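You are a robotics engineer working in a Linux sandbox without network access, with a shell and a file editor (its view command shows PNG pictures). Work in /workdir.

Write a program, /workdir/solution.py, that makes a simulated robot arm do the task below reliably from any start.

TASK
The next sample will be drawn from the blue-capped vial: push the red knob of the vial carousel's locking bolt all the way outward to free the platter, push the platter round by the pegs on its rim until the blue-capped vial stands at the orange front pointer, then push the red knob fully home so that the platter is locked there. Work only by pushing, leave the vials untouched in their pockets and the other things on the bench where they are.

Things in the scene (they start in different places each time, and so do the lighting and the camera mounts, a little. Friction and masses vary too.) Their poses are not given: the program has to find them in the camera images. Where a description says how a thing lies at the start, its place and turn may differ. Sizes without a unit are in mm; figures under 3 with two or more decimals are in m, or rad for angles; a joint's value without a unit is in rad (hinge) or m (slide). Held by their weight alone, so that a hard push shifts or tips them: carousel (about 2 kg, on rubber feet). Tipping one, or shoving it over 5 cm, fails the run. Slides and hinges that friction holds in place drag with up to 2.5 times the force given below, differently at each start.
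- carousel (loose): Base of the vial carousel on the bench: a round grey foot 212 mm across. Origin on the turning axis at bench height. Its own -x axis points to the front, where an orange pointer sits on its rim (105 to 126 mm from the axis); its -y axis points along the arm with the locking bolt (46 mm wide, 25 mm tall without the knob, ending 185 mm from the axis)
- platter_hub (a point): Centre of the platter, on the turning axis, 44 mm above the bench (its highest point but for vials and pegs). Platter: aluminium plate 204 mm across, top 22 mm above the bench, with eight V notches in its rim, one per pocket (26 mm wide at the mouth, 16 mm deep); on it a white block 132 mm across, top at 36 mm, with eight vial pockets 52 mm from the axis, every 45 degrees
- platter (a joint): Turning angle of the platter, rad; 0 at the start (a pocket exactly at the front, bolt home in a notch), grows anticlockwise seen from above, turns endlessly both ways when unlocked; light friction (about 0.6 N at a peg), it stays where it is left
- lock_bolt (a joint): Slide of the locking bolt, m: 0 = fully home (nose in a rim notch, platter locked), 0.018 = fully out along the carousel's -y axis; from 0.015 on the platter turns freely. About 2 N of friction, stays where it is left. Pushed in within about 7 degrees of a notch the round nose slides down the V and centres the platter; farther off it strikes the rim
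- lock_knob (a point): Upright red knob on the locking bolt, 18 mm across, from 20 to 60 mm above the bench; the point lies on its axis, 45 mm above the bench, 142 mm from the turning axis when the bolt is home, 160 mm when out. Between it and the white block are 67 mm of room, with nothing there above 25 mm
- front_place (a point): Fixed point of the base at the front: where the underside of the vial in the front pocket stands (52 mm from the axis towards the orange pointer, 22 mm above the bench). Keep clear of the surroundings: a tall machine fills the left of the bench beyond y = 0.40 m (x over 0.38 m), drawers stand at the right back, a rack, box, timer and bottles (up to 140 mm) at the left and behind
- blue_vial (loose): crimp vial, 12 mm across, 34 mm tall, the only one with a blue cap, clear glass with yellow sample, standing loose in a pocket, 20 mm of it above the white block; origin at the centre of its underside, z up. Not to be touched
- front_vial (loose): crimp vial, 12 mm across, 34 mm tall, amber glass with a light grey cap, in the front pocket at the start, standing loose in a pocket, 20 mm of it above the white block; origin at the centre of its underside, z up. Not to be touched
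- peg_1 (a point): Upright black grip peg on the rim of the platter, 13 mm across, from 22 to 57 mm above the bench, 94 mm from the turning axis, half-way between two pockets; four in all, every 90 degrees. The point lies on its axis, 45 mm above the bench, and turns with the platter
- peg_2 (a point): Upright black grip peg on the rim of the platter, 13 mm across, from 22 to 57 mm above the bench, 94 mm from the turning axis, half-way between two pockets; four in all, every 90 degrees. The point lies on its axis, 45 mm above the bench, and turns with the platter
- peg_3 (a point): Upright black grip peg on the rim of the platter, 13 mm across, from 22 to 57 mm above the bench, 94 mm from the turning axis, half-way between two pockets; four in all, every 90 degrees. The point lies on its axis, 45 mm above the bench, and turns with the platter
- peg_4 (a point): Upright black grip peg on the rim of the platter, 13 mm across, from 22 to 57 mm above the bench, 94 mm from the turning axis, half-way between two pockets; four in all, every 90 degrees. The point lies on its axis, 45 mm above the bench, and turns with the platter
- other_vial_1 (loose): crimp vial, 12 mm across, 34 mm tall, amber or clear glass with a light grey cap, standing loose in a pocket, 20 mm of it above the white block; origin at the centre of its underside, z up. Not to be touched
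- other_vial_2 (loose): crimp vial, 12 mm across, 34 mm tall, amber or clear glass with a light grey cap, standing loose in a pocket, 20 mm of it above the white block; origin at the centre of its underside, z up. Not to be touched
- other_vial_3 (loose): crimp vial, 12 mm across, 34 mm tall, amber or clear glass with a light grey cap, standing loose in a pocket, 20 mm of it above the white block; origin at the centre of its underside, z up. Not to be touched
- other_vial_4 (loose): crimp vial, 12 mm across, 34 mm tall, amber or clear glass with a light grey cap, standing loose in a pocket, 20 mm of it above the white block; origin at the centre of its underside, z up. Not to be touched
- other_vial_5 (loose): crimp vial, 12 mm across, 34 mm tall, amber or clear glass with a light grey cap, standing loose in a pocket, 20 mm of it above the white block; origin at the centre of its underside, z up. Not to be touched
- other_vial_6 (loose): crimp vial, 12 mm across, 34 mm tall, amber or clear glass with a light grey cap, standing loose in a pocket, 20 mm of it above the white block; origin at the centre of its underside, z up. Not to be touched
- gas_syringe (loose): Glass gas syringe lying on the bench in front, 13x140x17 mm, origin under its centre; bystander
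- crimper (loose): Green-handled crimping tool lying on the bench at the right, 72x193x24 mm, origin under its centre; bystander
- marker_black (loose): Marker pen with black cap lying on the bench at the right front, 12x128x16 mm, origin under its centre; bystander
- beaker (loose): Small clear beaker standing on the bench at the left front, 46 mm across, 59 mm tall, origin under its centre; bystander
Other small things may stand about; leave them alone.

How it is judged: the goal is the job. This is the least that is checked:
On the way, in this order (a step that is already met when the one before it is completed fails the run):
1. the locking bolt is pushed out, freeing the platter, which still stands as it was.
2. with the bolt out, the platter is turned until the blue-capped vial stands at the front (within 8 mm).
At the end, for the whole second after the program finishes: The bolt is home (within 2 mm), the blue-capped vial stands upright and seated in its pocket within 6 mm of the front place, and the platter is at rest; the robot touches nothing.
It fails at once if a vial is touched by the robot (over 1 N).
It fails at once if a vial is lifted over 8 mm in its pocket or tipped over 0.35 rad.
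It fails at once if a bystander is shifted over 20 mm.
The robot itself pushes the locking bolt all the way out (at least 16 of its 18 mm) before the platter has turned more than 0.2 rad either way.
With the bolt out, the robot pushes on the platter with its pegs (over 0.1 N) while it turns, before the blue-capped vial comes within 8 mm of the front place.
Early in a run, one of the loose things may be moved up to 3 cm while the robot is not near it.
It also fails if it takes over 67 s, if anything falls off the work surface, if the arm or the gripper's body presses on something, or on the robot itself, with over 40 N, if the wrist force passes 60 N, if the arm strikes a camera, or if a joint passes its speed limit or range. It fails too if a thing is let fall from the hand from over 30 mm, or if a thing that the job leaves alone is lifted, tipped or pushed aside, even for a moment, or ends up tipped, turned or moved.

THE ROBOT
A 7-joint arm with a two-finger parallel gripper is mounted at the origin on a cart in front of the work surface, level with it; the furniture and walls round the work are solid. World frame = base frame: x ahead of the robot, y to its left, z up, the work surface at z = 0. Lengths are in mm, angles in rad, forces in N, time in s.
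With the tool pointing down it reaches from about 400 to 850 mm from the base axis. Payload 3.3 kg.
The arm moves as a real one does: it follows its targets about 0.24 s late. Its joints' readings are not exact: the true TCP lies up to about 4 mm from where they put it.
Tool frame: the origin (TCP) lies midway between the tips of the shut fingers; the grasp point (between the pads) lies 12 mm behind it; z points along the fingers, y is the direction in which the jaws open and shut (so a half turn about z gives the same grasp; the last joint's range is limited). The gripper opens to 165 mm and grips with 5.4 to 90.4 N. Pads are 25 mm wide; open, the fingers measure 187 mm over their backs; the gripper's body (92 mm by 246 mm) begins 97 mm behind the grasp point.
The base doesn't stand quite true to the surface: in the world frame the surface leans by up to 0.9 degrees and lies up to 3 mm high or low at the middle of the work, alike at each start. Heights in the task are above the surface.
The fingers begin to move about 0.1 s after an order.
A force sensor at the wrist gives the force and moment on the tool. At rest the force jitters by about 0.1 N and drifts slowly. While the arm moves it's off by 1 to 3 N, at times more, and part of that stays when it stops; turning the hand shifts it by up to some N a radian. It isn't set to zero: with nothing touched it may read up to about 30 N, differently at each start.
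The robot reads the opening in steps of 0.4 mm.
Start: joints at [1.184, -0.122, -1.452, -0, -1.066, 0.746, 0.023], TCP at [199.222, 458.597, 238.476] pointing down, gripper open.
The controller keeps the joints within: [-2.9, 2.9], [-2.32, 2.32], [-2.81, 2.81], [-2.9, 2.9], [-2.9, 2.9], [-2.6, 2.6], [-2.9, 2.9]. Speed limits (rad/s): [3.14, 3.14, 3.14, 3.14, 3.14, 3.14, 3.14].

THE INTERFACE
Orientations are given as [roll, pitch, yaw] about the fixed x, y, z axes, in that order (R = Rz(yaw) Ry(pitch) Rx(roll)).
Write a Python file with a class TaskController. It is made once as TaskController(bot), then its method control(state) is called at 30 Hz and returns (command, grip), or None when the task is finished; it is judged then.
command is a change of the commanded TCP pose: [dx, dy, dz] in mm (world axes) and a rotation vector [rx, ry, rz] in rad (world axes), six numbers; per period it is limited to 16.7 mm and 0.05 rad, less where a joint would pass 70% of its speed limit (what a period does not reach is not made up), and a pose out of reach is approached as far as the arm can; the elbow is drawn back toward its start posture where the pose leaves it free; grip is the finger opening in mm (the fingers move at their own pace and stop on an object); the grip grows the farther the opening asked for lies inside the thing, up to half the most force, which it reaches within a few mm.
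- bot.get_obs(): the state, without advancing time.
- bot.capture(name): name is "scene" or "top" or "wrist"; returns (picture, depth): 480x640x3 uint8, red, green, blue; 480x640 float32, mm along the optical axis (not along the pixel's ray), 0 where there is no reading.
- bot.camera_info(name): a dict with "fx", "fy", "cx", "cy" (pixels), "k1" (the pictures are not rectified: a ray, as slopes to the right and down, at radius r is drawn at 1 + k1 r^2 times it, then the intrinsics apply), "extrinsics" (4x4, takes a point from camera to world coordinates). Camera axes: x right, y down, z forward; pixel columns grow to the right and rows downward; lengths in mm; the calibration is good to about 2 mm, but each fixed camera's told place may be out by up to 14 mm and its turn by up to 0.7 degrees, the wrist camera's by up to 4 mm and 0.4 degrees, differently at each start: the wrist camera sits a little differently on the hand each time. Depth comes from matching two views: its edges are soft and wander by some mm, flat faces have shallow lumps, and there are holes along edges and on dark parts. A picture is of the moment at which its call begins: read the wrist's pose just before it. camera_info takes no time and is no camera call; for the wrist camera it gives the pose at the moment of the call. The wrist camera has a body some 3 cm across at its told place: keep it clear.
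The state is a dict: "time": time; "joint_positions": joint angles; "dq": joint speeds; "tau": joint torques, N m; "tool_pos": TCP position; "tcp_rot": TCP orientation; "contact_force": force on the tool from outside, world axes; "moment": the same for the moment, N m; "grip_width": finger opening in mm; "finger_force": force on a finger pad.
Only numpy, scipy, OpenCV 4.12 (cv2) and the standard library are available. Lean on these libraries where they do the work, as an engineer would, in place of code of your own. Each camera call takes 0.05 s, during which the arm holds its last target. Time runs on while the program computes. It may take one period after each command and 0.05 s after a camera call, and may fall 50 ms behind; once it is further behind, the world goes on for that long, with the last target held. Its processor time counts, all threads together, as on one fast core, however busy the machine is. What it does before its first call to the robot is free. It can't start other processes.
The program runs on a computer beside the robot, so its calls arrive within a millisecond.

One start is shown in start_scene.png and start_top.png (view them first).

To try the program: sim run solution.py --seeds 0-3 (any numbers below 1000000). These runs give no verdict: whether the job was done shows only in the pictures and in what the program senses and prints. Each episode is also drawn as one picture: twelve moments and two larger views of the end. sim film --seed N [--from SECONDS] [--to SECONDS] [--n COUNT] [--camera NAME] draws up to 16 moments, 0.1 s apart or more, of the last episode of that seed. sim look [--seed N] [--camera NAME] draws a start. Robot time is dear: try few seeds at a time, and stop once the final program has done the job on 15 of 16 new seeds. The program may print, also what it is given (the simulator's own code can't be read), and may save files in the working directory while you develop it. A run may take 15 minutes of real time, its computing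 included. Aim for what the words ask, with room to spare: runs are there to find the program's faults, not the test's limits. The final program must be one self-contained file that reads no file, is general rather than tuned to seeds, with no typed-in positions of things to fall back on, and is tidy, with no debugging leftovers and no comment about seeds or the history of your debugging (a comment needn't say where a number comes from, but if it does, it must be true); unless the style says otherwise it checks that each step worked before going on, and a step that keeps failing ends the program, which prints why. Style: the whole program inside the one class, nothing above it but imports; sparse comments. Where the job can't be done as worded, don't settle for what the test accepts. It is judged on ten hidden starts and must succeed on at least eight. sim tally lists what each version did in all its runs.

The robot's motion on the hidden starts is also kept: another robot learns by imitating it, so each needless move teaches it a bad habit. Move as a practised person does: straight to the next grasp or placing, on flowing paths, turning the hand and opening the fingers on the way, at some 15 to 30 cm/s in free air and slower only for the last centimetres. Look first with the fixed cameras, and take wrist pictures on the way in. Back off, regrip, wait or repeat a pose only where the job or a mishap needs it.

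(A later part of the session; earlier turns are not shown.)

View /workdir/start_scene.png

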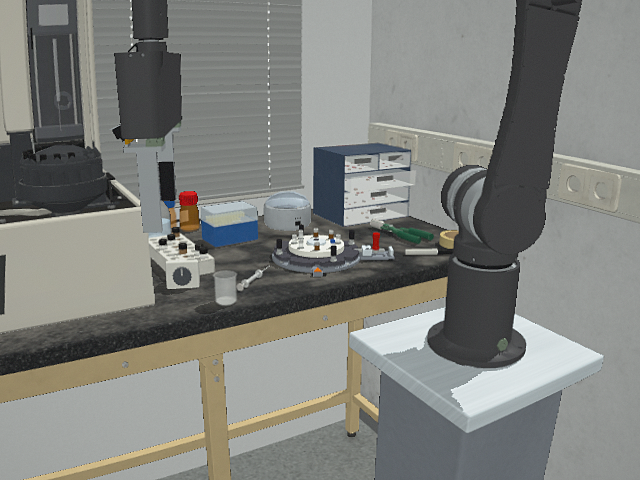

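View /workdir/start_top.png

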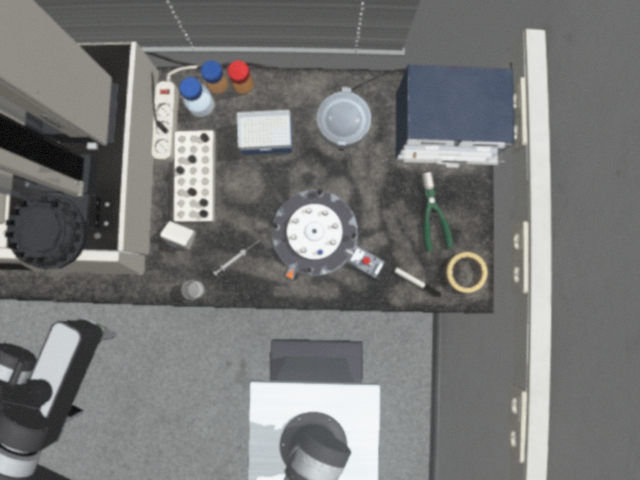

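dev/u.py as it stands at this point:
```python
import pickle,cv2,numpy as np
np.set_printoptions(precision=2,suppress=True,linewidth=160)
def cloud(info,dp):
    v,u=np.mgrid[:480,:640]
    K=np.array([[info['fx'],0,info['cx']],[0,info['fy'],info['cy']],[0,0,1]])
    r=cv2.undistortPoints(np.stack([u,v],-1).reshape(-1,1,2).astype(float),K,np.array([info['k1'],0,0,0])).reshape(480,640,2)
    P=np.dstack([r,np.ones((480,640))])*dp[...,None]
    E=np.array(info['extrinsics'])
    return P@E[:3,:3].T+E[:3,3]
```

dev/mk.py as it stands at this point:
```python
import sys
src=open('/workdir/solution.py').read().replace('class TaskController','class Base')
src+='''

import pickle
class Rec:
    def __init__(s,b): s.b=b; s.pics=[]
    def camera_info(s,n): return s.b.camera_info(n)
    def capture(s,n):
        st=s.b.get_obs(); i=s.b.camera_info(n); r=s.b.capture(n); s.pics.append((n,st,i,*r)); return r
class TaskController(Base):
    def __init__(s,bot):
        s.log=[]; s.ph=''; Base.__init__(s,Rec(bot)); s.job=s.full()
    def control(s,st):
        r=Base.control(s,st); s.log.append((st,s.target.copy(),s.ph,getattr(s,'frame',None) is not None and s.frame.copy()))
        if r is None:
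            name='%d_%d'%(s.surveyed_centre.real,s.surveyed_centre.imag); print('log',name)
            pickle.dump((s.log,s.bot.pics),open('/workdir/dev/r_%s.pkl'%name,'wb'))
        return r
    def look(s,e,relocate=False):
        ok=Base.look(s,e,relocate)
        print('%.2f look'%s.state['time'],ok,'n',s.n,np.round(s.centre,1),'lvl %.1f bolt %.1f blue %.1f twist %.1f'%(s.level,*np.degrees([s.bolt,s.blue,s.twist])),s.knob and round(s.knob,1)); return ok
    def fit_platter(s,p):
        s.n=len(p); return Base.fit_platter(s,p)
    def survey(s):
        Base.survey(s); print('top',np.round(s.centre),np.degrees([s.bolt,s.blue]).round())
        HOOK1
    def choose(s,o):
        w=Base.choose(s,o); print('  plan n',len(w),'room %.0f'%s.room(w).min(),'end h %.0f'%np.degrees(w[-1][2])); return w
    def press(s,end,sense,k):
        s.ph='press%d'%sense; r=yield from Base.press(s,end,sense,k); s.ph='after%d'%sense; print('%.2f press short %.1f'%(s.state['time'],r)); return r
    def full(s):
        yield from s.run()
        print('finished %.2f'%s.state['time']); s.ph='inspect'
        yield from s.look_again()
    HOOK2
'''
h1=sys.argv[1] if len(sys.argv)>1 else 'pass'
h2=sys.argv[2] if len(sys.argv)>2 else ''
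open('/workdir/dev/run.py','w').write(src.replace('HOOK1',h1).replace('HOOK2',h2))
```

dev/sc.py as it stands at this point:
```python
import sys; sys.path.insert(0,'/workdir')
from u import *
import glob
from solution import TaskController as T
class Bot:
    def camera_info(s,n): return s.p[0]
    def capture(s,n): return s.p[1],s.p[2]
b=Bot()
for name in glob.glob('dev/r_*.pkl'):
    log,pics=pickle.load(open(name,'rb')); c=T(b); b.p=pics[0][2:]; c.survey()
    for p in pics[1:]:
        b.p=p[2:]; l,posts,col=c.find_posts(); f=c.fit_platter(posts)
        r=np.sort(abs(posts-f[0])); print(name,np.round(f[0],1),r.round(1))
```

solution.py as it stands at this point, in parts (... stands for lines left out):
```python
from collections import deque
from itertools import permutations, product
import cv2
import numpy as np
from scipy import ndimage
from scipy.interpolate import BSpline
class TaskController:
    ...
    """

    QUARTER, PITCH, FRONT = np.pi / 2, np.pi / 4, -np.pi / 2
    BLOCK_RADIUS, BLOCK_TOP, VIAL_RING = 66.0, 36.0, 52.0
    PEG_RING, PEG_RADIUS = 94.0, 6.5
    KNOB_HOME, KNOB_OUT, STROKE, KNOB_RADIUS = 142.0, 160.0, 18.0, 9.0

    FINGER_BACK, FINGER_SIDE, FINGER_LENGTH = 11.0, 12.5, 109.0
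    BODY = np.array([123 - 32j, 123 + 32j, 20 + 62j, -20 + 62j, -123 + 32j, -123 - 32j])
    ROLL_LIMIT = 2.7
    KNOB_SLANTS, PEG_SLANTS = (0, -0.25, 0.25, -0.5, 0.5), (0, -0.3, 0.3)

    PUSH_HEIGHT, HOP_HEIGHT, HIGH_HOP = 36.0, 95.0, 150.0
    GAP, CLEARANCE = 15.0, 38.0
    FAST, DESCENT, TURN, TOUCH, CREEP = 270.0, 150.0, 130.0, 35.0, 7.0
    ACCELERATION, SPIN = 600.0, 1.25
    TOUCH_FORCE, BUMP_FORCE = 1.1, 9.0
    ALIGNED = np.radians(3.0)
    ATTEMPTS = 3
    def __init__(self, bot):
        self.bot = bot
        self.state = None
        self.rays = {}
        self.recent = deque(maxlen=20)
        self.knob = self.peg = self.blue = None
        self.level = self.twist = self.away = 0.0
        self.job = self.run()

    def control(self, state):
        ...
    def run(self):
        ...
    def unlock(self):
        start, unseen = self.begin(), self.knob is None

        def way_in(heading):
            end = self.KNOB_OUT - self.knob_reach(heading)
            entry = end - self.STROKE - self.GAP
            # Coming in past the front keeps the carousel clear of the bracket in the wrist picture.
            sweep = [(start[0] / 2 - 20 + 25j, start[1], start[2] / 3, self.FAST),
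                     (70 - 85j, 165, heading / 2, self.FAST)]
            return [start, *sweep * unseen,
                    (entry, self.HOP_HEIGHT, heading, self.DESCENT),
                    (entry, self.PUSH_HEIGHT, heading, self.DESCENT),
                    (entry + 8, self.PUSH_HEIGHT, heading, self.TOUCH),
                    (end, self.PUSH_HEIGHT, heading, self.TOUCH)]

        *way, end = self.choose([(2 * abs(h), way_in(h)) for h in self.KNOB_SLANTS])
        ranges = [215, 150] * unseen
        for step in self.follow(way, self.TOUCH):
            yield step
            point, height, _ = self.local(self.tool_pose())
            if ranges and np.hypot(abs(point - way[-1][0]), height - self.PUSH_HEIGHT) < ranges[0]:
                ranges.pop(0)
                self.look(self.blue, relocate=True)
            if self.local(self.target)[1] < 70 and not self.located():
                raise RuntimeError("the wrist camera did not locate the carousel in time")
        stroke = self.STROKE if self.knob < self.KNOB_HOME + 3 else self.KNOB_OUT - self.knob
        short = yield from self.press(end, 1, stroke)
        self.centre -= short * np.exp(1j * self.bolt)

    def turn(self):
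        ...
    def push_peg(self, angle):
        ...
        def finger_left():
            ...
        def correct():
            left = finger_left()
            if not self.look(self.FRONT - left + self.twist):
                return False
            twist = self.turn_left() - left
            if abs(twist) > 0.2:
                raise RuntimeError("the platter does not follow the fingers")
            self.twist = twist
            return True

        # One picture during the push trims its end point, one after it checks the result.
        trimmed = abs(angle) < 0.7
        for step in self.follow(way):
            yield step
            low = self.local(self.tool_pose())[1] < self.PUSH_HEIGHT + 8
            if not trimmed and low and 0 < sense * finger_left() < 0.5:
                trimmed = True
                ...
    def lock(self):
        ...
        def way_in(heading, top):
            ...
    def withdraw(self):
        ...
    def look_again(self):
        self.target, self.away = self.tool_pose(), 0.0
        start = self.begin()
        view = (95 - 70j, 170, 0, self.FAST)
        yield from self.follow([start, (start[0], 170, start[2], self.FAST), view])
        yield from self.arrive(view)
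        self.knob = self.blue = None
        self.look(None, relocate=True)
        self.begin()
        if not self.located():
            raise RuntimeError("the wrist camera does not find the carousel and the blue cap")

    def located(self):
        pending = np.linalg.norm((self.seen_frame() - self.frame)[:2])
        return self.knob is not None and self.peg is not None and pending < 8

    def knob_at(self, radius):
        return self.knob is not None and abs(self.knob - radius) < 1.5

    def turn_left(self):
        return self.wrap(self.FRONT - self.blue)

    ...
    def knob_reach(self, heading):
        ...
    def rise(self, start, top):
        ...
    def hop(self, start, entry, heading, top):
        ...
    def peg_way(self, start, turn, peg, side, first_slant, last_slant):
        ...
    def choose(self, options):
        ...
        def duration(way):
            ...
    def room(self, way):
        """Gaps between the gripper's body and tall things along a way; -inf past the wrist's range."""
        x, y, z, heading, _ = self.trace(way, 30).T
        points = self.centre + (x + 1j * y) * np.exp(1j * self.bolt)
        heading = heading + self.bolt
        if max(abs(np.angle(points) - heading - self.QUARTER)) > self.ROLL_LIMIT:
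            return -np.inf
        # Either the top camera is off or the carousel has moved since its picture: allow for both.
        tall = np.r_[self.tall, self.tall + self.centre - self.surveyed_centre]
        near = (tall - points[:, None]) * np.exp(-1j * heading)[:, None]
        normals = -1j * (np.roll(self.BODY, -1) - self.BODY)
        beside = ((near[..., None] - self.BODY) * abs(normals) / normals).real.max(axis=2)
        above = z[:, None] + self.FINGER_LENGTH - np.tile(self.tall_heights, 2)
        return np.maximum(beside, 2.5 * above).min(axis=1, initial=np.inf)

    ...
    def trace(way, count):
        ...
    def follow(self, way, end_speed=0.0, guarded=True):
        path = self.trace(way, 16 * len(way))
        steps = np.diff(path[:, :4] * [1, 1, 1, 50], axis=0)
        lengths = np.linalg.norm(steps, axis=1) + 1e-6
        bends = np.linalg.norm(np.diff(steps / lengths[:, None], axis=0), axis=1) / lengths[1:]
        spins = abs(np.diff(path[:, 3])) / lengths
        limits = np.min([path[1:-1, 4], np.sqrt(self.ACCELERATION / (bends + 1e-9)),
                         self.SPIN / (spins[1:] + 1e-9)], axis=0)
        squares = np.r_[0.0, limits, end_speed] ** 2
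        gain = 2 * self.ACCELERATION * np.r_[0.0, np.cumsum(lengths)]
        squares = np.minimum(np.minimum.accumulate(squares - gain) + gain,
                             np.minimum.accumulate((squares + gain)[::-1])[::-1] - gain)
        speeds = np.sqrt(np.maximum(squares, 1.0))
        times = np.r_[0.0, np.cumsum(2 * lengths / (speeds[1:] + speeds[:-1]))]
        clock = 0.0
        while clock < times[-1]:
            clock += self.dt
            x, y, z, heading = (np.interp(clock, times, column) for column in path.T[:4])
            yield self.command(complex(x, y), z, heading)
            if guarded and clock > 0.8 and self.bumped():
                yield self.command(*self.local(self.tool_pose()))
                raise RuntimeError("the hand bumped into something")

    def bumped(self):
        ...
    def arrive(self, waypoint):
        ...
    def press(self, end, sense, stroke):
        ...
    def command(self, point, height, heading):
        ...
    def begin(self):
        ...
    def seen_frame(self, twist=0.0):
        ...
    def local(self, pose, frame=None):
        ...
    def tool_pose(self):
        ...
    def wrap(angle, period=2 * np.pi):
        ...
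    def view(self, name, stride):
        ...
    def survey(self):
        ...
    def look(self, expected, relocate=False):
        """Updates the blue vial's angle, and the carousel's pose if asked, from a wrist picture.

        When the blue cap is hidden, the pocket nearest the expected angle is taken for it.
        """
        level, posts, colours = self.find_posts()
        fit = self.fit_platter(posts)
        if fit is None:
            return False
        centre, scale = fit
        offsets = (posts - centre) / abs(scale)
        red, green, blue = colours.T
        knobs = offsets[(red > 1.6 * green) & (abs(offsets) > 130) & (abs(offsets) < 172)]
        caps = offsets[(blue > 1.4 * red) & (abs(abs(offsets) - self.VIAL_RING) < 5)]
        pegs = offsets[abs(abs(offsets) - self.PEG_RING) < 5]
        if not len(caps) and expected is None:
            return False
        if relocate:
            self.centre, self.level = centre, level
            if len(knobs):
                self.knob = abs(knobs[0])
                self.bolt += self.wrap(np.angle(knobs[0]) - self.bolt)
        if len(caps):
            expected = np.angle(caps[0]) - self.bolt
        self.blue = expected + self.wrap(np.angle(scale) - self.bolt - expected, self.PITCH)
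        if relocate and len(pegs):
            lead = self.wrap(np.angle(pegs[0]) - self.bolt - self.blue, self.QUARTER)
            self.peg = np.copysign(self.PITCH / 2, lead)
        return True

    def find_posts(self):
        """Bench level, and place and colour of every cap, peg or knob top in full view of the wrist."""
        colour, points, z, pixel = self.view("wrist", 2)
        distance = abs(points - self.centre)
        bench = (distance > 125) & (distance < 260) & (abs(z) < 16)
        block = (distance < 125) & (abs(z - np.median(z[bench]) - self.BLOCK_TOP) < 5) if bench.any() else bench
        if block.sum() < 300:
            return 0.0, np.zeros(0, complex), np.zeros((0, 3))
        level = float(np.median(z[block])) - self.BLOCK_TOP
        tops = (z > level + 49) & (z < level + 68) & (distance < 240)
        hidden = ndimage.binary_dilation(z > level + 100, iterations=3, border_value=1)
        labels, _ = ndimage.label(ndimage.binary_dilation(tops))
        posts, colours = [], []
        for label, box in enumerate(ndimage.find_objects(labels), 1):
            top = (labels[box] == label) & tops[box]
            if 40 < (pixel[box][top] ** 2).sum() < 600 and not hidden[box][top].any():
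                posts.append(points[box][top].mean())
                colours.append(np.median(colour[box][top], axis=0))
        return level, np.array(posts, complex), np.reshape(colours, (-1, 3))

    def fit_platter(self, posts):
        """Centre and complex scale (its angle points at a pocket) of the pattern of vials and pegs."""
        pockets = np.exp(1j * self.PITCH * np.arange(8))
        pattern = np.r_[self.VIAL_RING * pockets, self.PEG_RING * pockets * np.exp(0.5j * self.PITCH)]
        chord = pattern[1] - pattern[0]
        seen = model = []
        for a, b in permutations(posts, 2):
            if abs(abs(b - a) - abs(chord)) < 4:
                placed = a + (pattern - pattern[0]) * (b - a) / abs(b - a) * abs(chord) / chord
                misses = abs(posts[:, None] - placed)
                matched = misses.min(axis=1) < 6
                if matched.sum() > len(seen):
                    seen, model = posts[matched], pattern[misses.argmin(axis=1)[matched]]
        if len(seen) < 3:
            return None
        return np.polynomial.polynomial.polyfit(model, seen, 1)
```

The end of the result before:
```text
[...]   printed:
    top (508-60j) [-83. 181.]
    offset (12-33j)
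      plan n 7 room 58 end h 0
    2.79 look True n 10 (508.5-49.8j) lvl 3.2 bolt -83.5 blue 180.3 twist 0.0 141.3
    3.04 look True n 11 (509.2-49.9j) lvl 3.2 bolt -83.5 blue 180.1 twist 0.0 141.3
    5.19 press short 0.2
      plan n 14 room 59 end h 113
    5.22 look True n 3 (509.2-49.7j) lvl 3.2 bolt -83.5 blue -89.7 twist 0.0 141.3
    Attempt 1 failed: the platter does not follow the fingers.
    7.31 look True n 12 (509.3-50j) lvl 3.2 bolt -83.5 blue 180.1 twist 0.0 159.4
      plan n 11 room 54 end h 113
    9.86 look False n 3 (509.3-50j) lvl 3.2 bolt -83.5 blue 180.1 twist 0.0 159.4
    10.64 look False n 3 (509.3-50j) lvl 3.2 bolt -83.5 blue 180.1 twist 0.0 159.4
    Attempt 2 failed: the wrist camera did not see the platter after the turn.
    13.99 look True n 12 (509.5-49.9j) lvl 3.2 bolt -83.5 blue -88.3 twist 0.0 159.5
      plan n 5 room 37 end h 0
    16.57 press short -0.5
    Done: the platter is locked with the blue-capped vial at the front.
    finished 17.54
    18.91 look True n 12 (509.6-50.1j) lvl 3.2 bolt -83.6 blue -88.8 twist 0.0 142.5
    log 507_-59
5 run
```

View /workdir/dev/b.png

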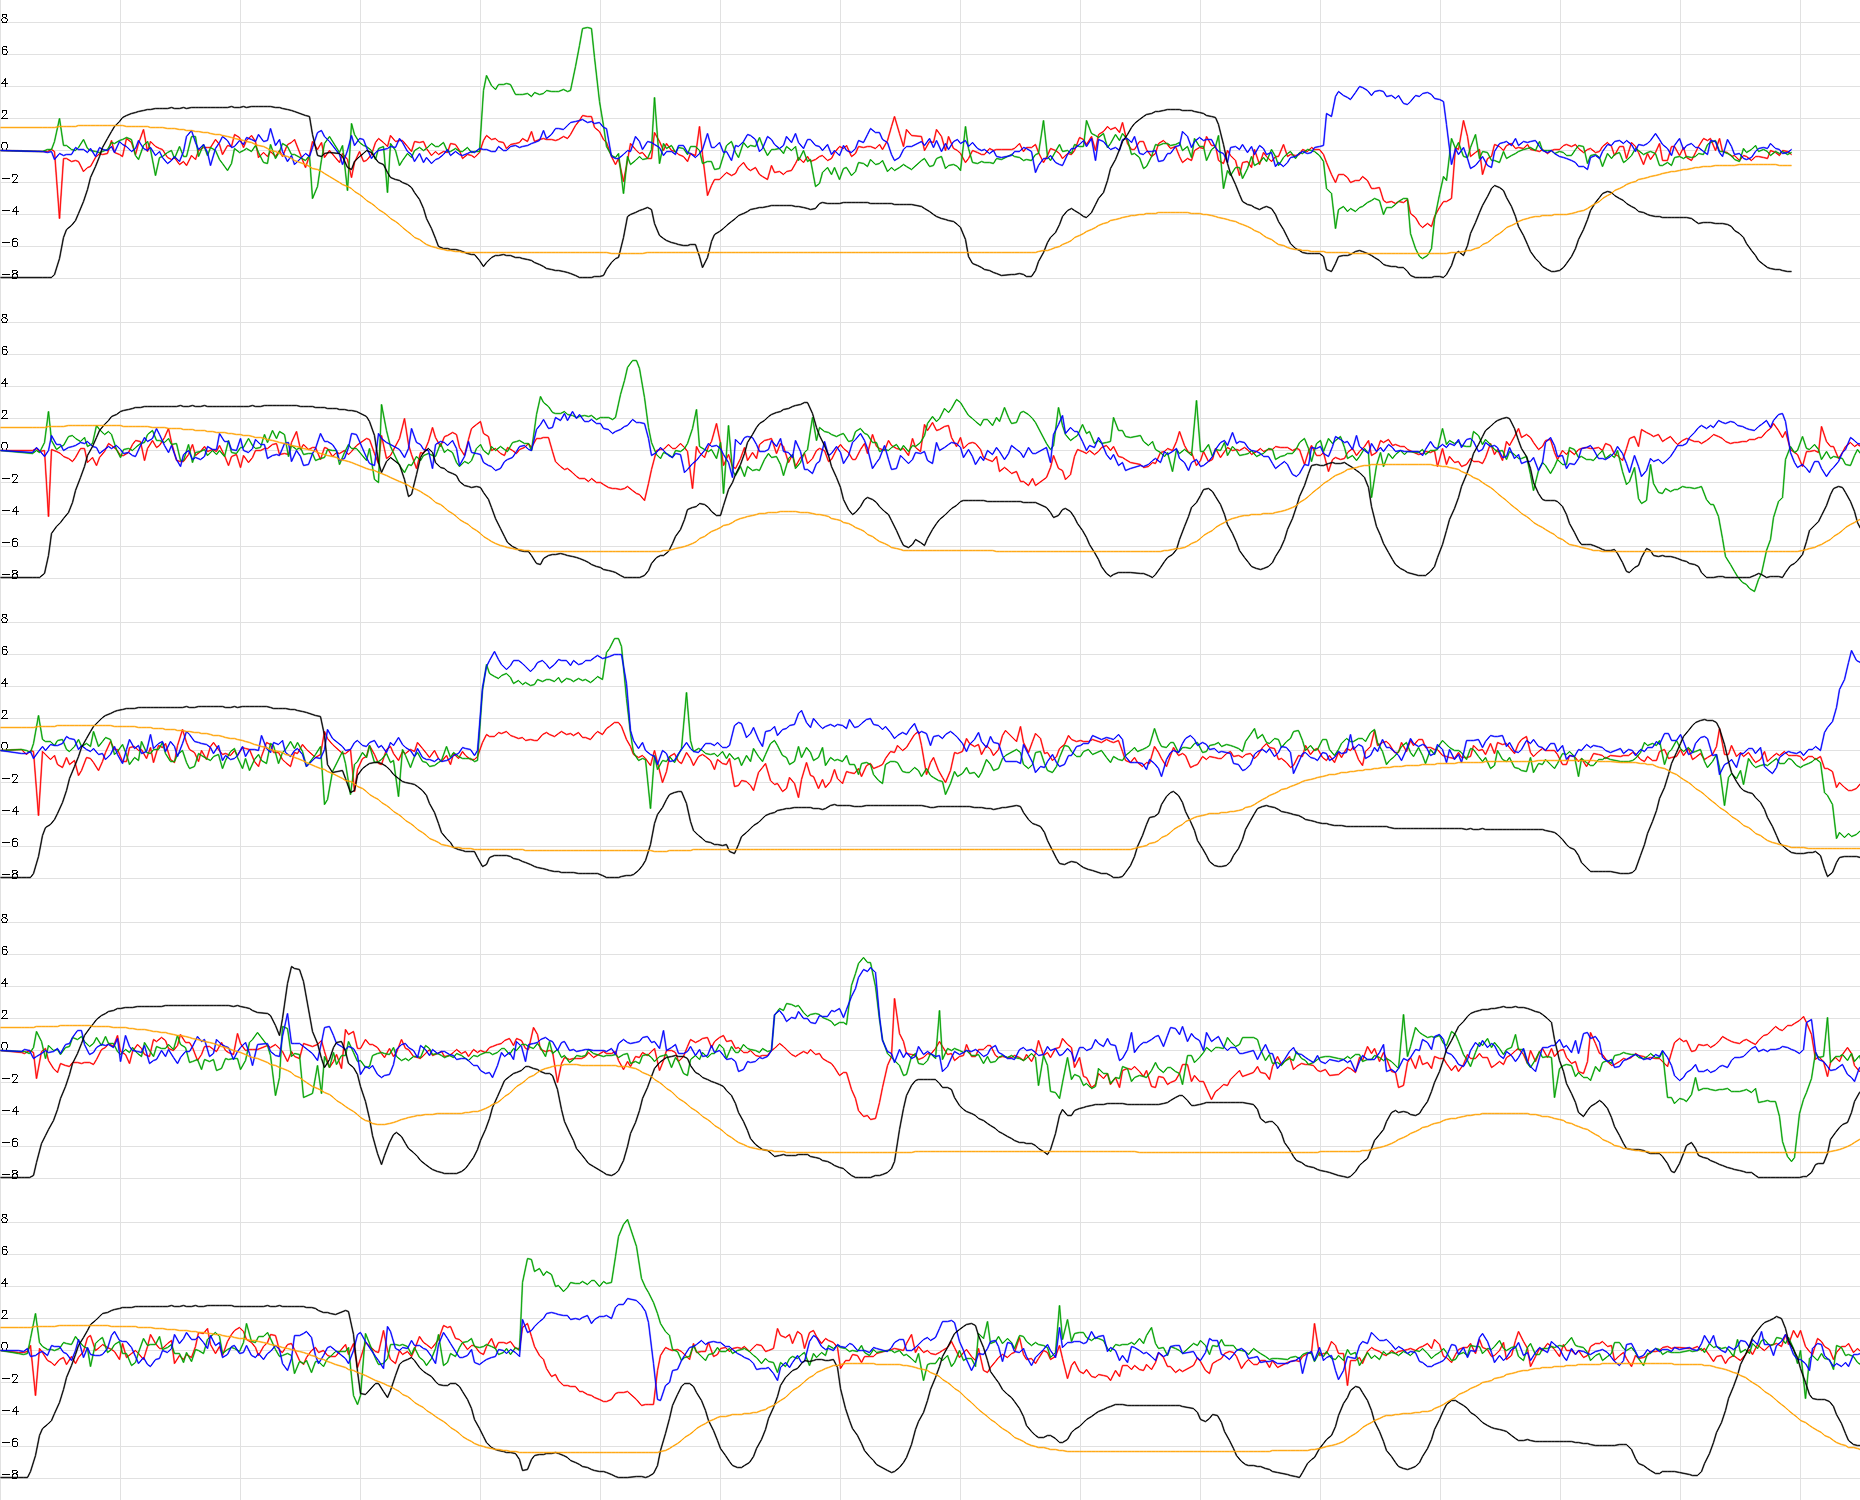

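```bash
cd /workdir; cat > dev/w.py <<'E'
import sys; sys.path.insert(0,'/workdir')
from u import *
I=[];D=[]
for name,idx in (('588_-43',(3,4)),('507_-59',(5,6)),('520_65',(4,)),('510_77',(5,))):
    log,pics=pickle.load(open(f'dev/r_{name}.pkl','rb'))
    for j in idx:
        n,st,i,im,dp=pics[j]; z=cloud(i,dp)[...,2]
        b=cv2.applyColorMap(np.clip((z+5)*3.6,0,255).astype(np.uint8),cv2.COLORMAP_TURBO); b[dp==0]=0
        I.append(np.vstack([im[:380,:,::-1],b[:380]]))
cv2.imwrite('dev/a.png',np.vstack([np.hstack(I[:3]),np.hstack(I[3:])]))
E
python3 dev/w.py
```

View /workdir/dev/a.png

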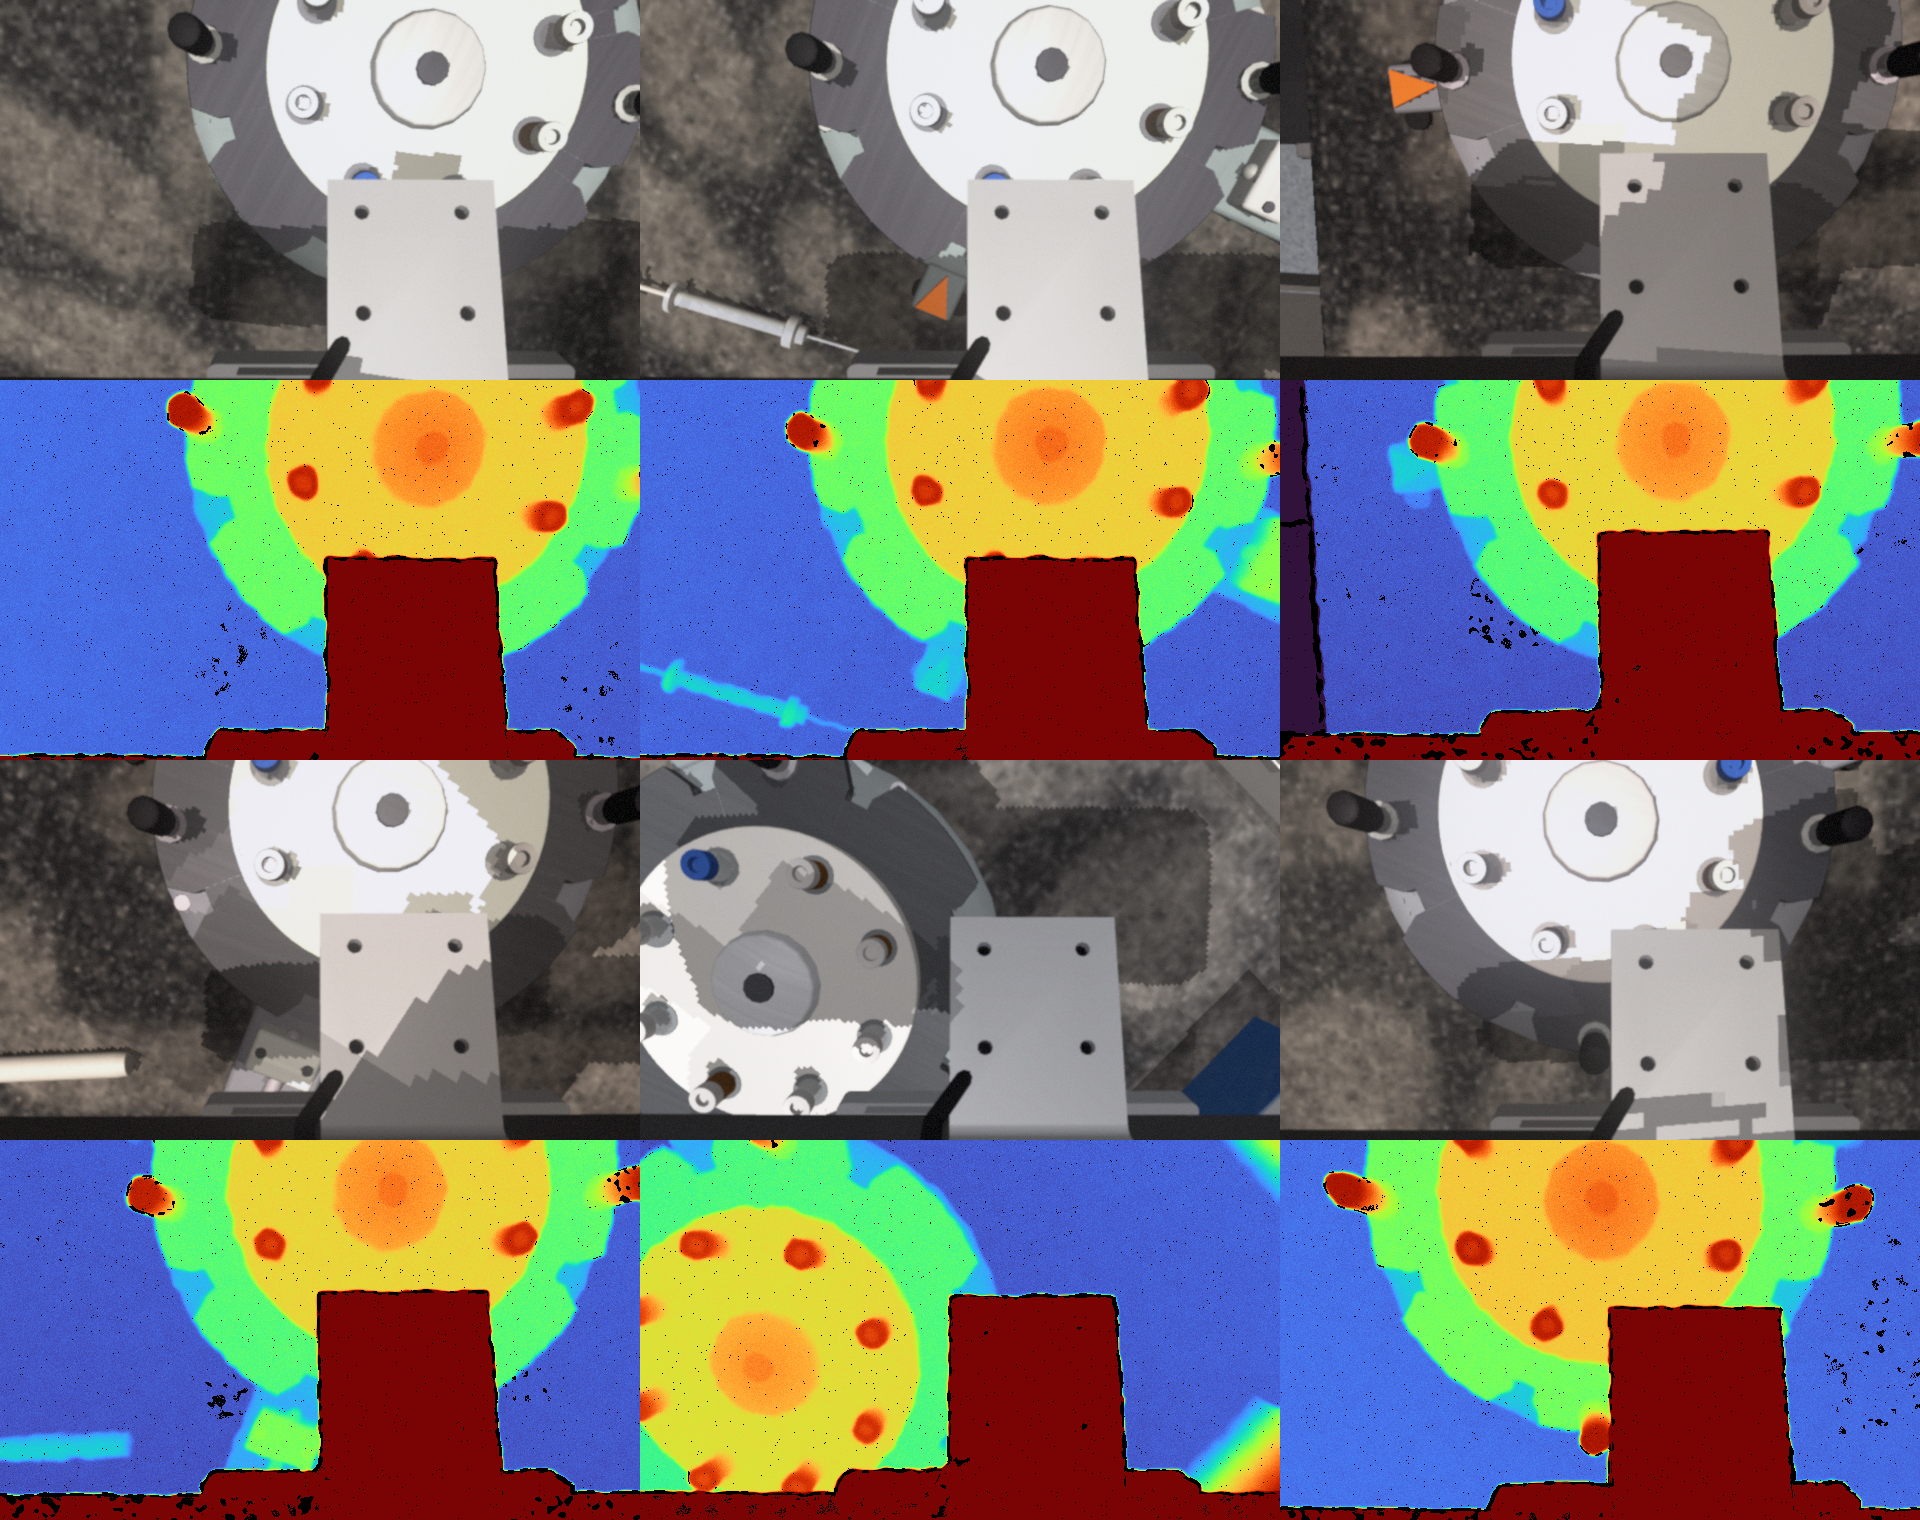

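```bash
cd /workdir; python3 - <<'E'
s=open('solution.py').read()
def rep(a,b):
    global s
    assert s.count(a)==1,a
    s=s.replace(a,b)
a=s.index("        tops = (z > level + 49)")
s=s[:a]+'''        hidden = ndimage.binary_dilation(z > level + 100, iterations=3, border_value=1)
        posts, colours = [], []
        for low, high, least, most in (self.POST_TOPS, self.HUB_TOP):
            tops = (z > level + low) & (z < level + high) & (distance < 240)
            labels, _ = ndimage.label(ndimage.binary_dilation(tops))
            for label, box in enumerate(ndimage.find_objects(labels), 1):
                top = (labels[box] == label) & tops[box]
                if least < (pixel[box][top] ** 2).sum() < most and not hidden[box][top].any():
                    posts.append(points[box][top].mean())
                    colours.append(np.median(colour[box][top], axis=0))
        return level, np.array(posts, complex), np.reshape(colours, (-1, 3))

    def fit_platter(self, posts, leeway):
        """Centre and complex scale (its angle points at a pocket) of the pattern of hub, vials and pegs."""
        pockets = np.exp(1j * self.PITCH * np.arange(8))
        pattern = np.r_[0, self.VIAL_RING * pockets, self.PEG_RING * pockets * np.exp(0.5j * self.PITCH)]
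        pairs = np.reshape(list(permutations(posts, 2)), (-1, 2))
        chords = np.array([(a, b) for a, b in product(pattern[[0, 1, 9]], pattern) if a != b])
        i, j = np.nonzero(abs(abs(np.diff(pairs)) - abs(np.diff(chords)).T) < 3)
        turns = np.exp(1j * np.angle(np.diff(pairs[i]) / np.diff(chords[j])))
        placed = pairs[i, :1] + (pattern - chords[j, :1]) * turns
        placed = placed[abs(placed[:, 0] - self.centre) < leeway]
        if not len(placed):
            return None
        misses = abs(posts[:, None] - placed[:, None, :])
        misses = misses[np.minimum(misses.min(axis=2), 5).sum(axis=1).argmin()]
        matched = misses.min(axis=1) < 5
        if matched.sum() < 3:
            return None
        return np.polynomial.polynomial.polyfit(pattern[misses.argmin(axis=1)[matched]], posts[matched], 1)
'''
rep("self.fit_platter(posts)\n","self.fit_platter(posts, 100 if relocate else 20)\n")
rep("every cap, peg or knob top in full view","the hub and each cap, peg or knob in full view")
rep("\n\n    FINGER_BACK,","\n    POST_TOPS, HUB_TOP = (49, 68, 40, 600), (39, 47, 1200, 2400)  # ranges of height and of area\n\n    FINGER_BACK,")
rep('''                self.bolt += self.wrap(np.angle(knobs[0]) - self.bolt)
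''','''                self.bolt += self.wrap(np.angle(knobs[0]) - self.bolt)
            elif self.untouched:
                # While the platter is still locked, a pocket faces the bolt.
                self.bolt += self.wrap(np.angle(scale) - self.bolt, self.PITCH)
''')
rep("        self.level = self.twist","        self.untouched = True\n        self.level = self.twist")
rep("        start, unseen = self.begin(), self.knob is None\n","        start, unseen = self.begin(), self.peg is None\n")
rep('''        stroke = self.STROKE if self.knob < self.KNOB_HOME + 3 else self.KNOB_OUT - self.knob
''','''        stroke = self.STROKE if self.untouched else min(self.STROKE, self.KNOB_OUT - self.knob)
        self.untouched = False
''')
rep('''            if self.local(self.target)[1] < 70 and not self.located():
''','''            pending = np.linalg.norm((self.seen_frame() - self.frame)[:2])
            if self.local(self.target)[1] < 70 and (self.peg is None or pending > 8):
''')
a=s.index("        self.knob = self.blue = None\n        self.look(None"); b=s.index("    def knob_at(")
s=s[:a]+'''        self.knob = self.peg = None
        if not self.look(None, relocate=True) or self.knob is None or self.peg is None:
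            raise RuntimeError("the wrist camera does not find the carousel and the blue cap")

'''+s[b:]
rep('''        if max(abs(np.angle(points) - heading - self.QUARTER)) > self.ROLL_LIMIT:
''','''        roll = abs(np.angle(points) - heading - self.QUARTER)
        if roll.max() > max(self.ROLL_LIMIT, roll[0] + 0.05):
''')
rep('''            low = self.local(self.tool_pose())[1] < self.PUSH_HEIGHT + 8
            if not trimmed and low and 0 < sense * finger_left() < 0.5:
''','''            if not trimmed and self.time_left < 0.3:
''')
rep('''        clock = 0.0
        while clock < times[-1]:
            clock += self.dt
''','''        self.time_left = times[-1]
        while self.time_left > 0:
            self.time_left -= self.dt
            clock = times[-1] - self.time_left
''')
open('solution.py','w').write(s)
m=open('dev/mk.py').read()
m=m.replace("def fit_platter(s,p)","def fit_platter(s,p,l)").replace("Base.fit_platter(s,p)","Base.fit_platter(s,p,l)")
open('dev/mk.py','w').write(m)
E
cat > dev/sc.py <<'E'
import sys,time; sys.path.insert(0,'/workdir')
from u import *
import glob
from solution import TaskController as T
class Bot:
    def camera_info(s,n): return s.p[0]
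    def capture(s,n): return s.p[1],s.p[2]
b=Bot()
for name in sorted(glob.glob('dev/r_*.pkl')):
    log,pics=pickle.load(open(name,'rb')); c=T(b); b.p=pics[0][2:]; c.survey(); print(name)
    for j,p in enumerate(pics[1:]):
        t=time.time(); b.p=p[2:]; l,posts,col=c.find_posts(); f=c.fit_platter(posts,100 if j<2 else 20); t=time.time()-t
        if f is None: print('   FAIL',len(posts)); continue
        if j<2: c.centre=f[0]
        L=min(log,key=lambda l:abs(l[0]['time']-p[1]['time'])); fr=L[3]; tp=complex(*p[1]['tool_pos'][:2])-complex(*fr[:2]); tg=complex(*L[1][:2])-complex(*fr[:2])
        print('   t %.2f z %3.0f'%(p[1]['time'],p[1]['tool_pos'][2]),np.round(f[0],1),'%.3f %.1f'%(abs(f[1]),np.degrees(np.angle(f[1]))%45),'lag %.1f'%np.degrees(np.angle(tg/tp)),np.sort(abs(posts-f[0])).round(1)[:12],'%.3f'%t)
E
python3 dev/sc.py
```

```text
dev/r_507_-59.pkl
   t 2.79 z 178 (508.6-49.8j) 0.993 6.8 lag 40.8 [  0.3  51.7  51.8  51.9  52.   52.1  52.2  52.2  92.3  92.9 140.3] 0.034
   t 3.04 z 160 (509.2-49.9j) 0.996 6.6 lag 17.5 [ 0.4 51.1 51.6 51.8 52.  52.2 52.2 52.2 52.3 92.8 93.7 93.8] 0.022
   t 5.22 z  40 (508.7-48.9j) 1.015 6.8 lag 0.1 [52.4 52.8 95.6] 0.019
   t 7.31 z 178 (509.4-50j) 0.994 6.6 lag -1.2 [ 0.5 51.3 51.4 51.9 51.9 51.9 52.1 52.3 52.5 93.  93.  93.6] 0.022
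   t 9.86 z  41 (504.7-47.5j) 0.990 26.2 lag 20.1 [51.5 51.6 93. ] 0.020
   t 10.64 z  42 (503.5-47.6j) 0.988 8.0 lag 0.6 [51.5 51.5 92.7] 0.019
   t 13.99 z 178 (509.6-49.9j) 0.994 8.2 lag 0.9 [ 0.7 51.5 51.8 51.9 51.9 51.9 52.  52.2 52.4 93.  93.2 93.2] 0.022
   t 18.91 z 178 (509.6-50.1j) 0.994 7.6 lag -0.6 [ 0.5 51.3 51.3 51.5 51.7 51.7 52.1 52.5 52.6 93.  93.3 93.7] 0.017
dev/r_510_77.pkl
   t 2.14 z 186 (498.2+70.4j) 0.995 15.4 lag 50.8 [ 50.9  51.6  51.8  51.9  52.2  93.5  93.6 224.5] 0.017
   t 2.52 z 153 (499.4+70.6j) 0.992 15.3 lag 33.0 [ 0.8 51.3 51.6 51.7 51.7 52.  52.2 52.3 92.7 92.8] 0.011
   t 4.94 z 176 (500.3+70.2j) 0.996 15.2 lag -0.5 [ 0.1 51.8 51.9 51.9 52.1 52.1 52.2 52.4 52.5 92.8 93.4 93.5] 0.011
   t 10.36 z  40 (493.8+71.7j) 0.988 40.7 lag -20.3 [ 0.4 51.4 51.5 51.9 92.6 92.7] 0.010
   t 11.07 z  41 (493.7+72.9j) 0.987 16.3 lag -0.6 [51.5 51.5 51.7 92.5 92.8] 0.009
   t 17.93 z 180 (500.3+70.1j) 0.996 16.0 lag -0.2 [  0.6  51.4  51.6  51.7  51.9  52.   52.3  52.6  52.6  92.6  93.6 141.2] 0.010
dev/r_515_76.pkl
   t 2.22 z 186 (523.1+62.1j) 0.989 25.1 lag 53.4 [ 51.1  51.7  51.8  51.8  51.9  92.6  92.7 139.6] 0.027
   t 2.57 z 157 (524.4+62.1j) 0.987 25.5 lag 30.5 [  0.5  51.3  51.4  51.5  51.6  51.6  51.8  51.9  92.1  92.6 140.2] 0.019
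   t 6.48 z  43 (524.3+61.6j) 0.988 7.6 lag -19.4 [ 0.2 51.2 51.3 51.5 51.6] 0.017
   t 7.17 z  43 (524.1+62.1j) 0.983 25.6 lag -0.7 [ 0.3 51.2 51.3 51.4 92.1 92.3] 0.017
   t 14.05 z 179 (525.2+61.7j) 0.990 25.3 lag -0.2 [  0.3  51.1  51.2  51.2  51.6  51.7  51.9  52.   52.   92.5  93.1 140.7] 0.017
dev/r_520_65.pkl
   t 2.46 z 184 (527.6+51.2j) 0.994 17.7 lag 30.9 [  0.5  51.2  51.7  51.8  52.1  93.2  93.6 140.7] 0.033
   t 2.74 z 159 (528.2+50.4j) 0.995 17.5 lag 24.3 [ 0.4 51.5 51.6 51.6 51.9 52.  52.  52.3 93.2 93.4 93.7] 0.024
   t 7.59 z  40 (522.7+56.4j) 0.989 32.0 lag 21.2 [ 0.9 51.1 51.3 51.5 51.7] 0.016
   t 8.34 z  40 (520.9+55.1j) 0.991 15.1 lag 1.3 [ 1.1 51.2 51.6 51.6 51.8] 0.020
   t 14.93 z 176 (528.7+49.8j) 0.993 16.4 lag -0.5 [  0.7  51.2  51.4  51.7  51.8  51.9  52.1  52.1  52.4  92.6  93.1 140.7] 0.019
dev/r_527_-10.pkl
   t 2.55 z 181 (526.9-5.2j) 0.990 22.1 lag 32.3 [  0.6  51.3  51.5  51.6  51.9  52.   52.   92.5  92.8 140.9] 0.031
   t 2.77 z 164 (527.7-5.4j) 0.995 22.1 lag 19.5 [ 0.3 51.2 51.6 51.8 52.  52.3 52.4 52.4 93.  93.1 93.5] 0.022
   t 8.38 z  45 (528.2-1.4j) 0.987 38.8 lag 22.2 [ 0.8 51.1 51.4 51.5 51.5 92.8] 0.021
   t 9.10 z  45 (527.5-1.6j) 0.988 19.9 lag 2.0 [ 0.8 50.8 51.5 51.6 51.8 92.8] 0.018
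   t 13.42 z 182 (527.8-5.9j) 0.997 21.0 lag 0.2 [ 0.8 51.3 51.6 51.7 51.9 52.  52.  52.  52.2 93.4 93.7 94. ] 0.022
   t 18.87 z 179 (527.9-6.2j) 0.996 21.1 lag -0.6 [ 0.7 51.6 51.8 51.9 52.  52.  52.  52.1 52.2 93.  93.3 93.7] 0.023
dev/r_574_73.pkl
   t 2.18 z 183 (561.9+68.9j) 0.988 20.8 lag 32.2 [  0.1  51.   51.2  51.4  51.6  51.8  52.2  92.5  92.7 140.  207.1 209.1] 0.031
   t 2.47 z 157 (563.2+69j) 0.992 21.0 lag 29.6 [ 0.4 51.6 51.8 51.8 51.8 51.9 51.9 52.2 52.5 92.4 92.5 93. ] 0.021
   t 7.68 z  41 (563.9+74.5j) 0.986 3.2 lag -20.1 [ 0.3 51.4 51.5 51.7 51.7 92.  92.5] 0.019
   t 8.40 z  41 (565.4+74.8j) 0.982 21.4 lag -0.8 [ 0.4 50.9 51.2 51.3 92.3 92.3] 0.016
   t 14.72 z 177 (563.7+68.4j) 0.996 21.0 lag -0.6 [  0.3  51.2  51.2  51.9  52.   52.   52.5  52.6  52.6  92.7  93.7 140.1] 0.016
dev/r_588_-43.pkl
   t 2.97 z 178 (579.5-55j) 0.989 7.0 lag 40.9 [  0.4  50.9  51.5  51.5  51.6  51.6  51.8  92.6  93.  140.5] 0.018
   t 3.25 z 158 (580.4-55j) 0.992 6.9 lag 23.4 [ 0.2 51.2 51.7 51.7 51.7 51.8 51.8 51.8 52.1 93.1 93.1 93.2] 0.012
   t 8.63 z  42 (578.3-54.6j) 0.989 22.4 lag 19.7 [ 0.8 51.4 51.6 51.7 92.7] 0.011
   t 9.42 z  42 (579.5-55.4j) 0.987 5.9 lag 1.1 [ 0.3 51.3 51.6 92.7] 0.010
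   t 11.73 z 177 (580.8-55.2j) 0.993 6.4 lag 1.6 [ 0.5 51.3 51.4 51.5 51.6 51.7 52.  52.  52.  93.1 93.2 93.3] 0.013
   t 16.95 z 178 (581-54.2j) 0.993 6.3 lag -0.7 [ 0.5 51.5 51.6 51.6 52.  52.  52.1 52.1 52.1 92.7 92.9 93.6] 0.013
dev/r_589_70.pkl
   t 2.42 z 181 (575.8+72.4j) 0.996 26.2 lag 47.5 [ 51.6  51.7  52.1  52.3  52.5  93.3  93.4 141.3] 0.016
   t 2.70 z 160 (577.1+72.8j) 0.996 26.4 lag 25.1 [  0.2  51.6  51.7  51.9  52.1  52.3  52.3  52.6  92.9  93.1 141.4] 0.011
   t 8.72 z  43 (579+72.4j) 0.988 8.7 lag -19.8 [ 0.2 51.5 51.5 51.7 92.6 92.8] 0.010
   t 9.43 z  43 (579+71.9j) 0.991 26.9 lag -0.6 [51.3 51.7 51.9 93.  93. ] 0.009
   t 17.95 z 180 (577.8+72.8j) 0.999 26.2 lag -0.1 [ 0.7 51.8 52.  52.1 52.1 52.2 52.4 52.5 52.6 93.1 93.2 94.5] 0.011
dev/r_590_-68.pkl
   t 2.78 z 177 (586.6-57.9j) 0.991 10.9 lag 43.0 [  0.2  51.5  51.7  51.7  52.   52.1  52.2  92.4  92.8 140.6] 0.028
   t 3.07 z 156 (587.4-57.8j) 0.996 10.8 lag 27.8 [  0.7  51.8  51.9  52.   52.1  52.2  52.3  52.3  92.7  93.5 140.2] 0.019
   t 7.68 z  40 (586.2-58j) 0.987 36.5 lag -19.6 [ 0.5 51.6 51.7 51.8 92.4 92.4] 0.017
   t 8.33 z  40 (586.2-58.1j) 0.990 11.5 lag -0.8 [51.3 51.7 52.  92.9 92.9] 0.017
   t 14.08 z 176 (588-57.7j) 0.994 10.7 lag -0.6 [ 0.5 51.2 51.3 51.4 51.7 51.8 51.9 52.2 52.3 93.  93.4 93.9] 0.018
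```

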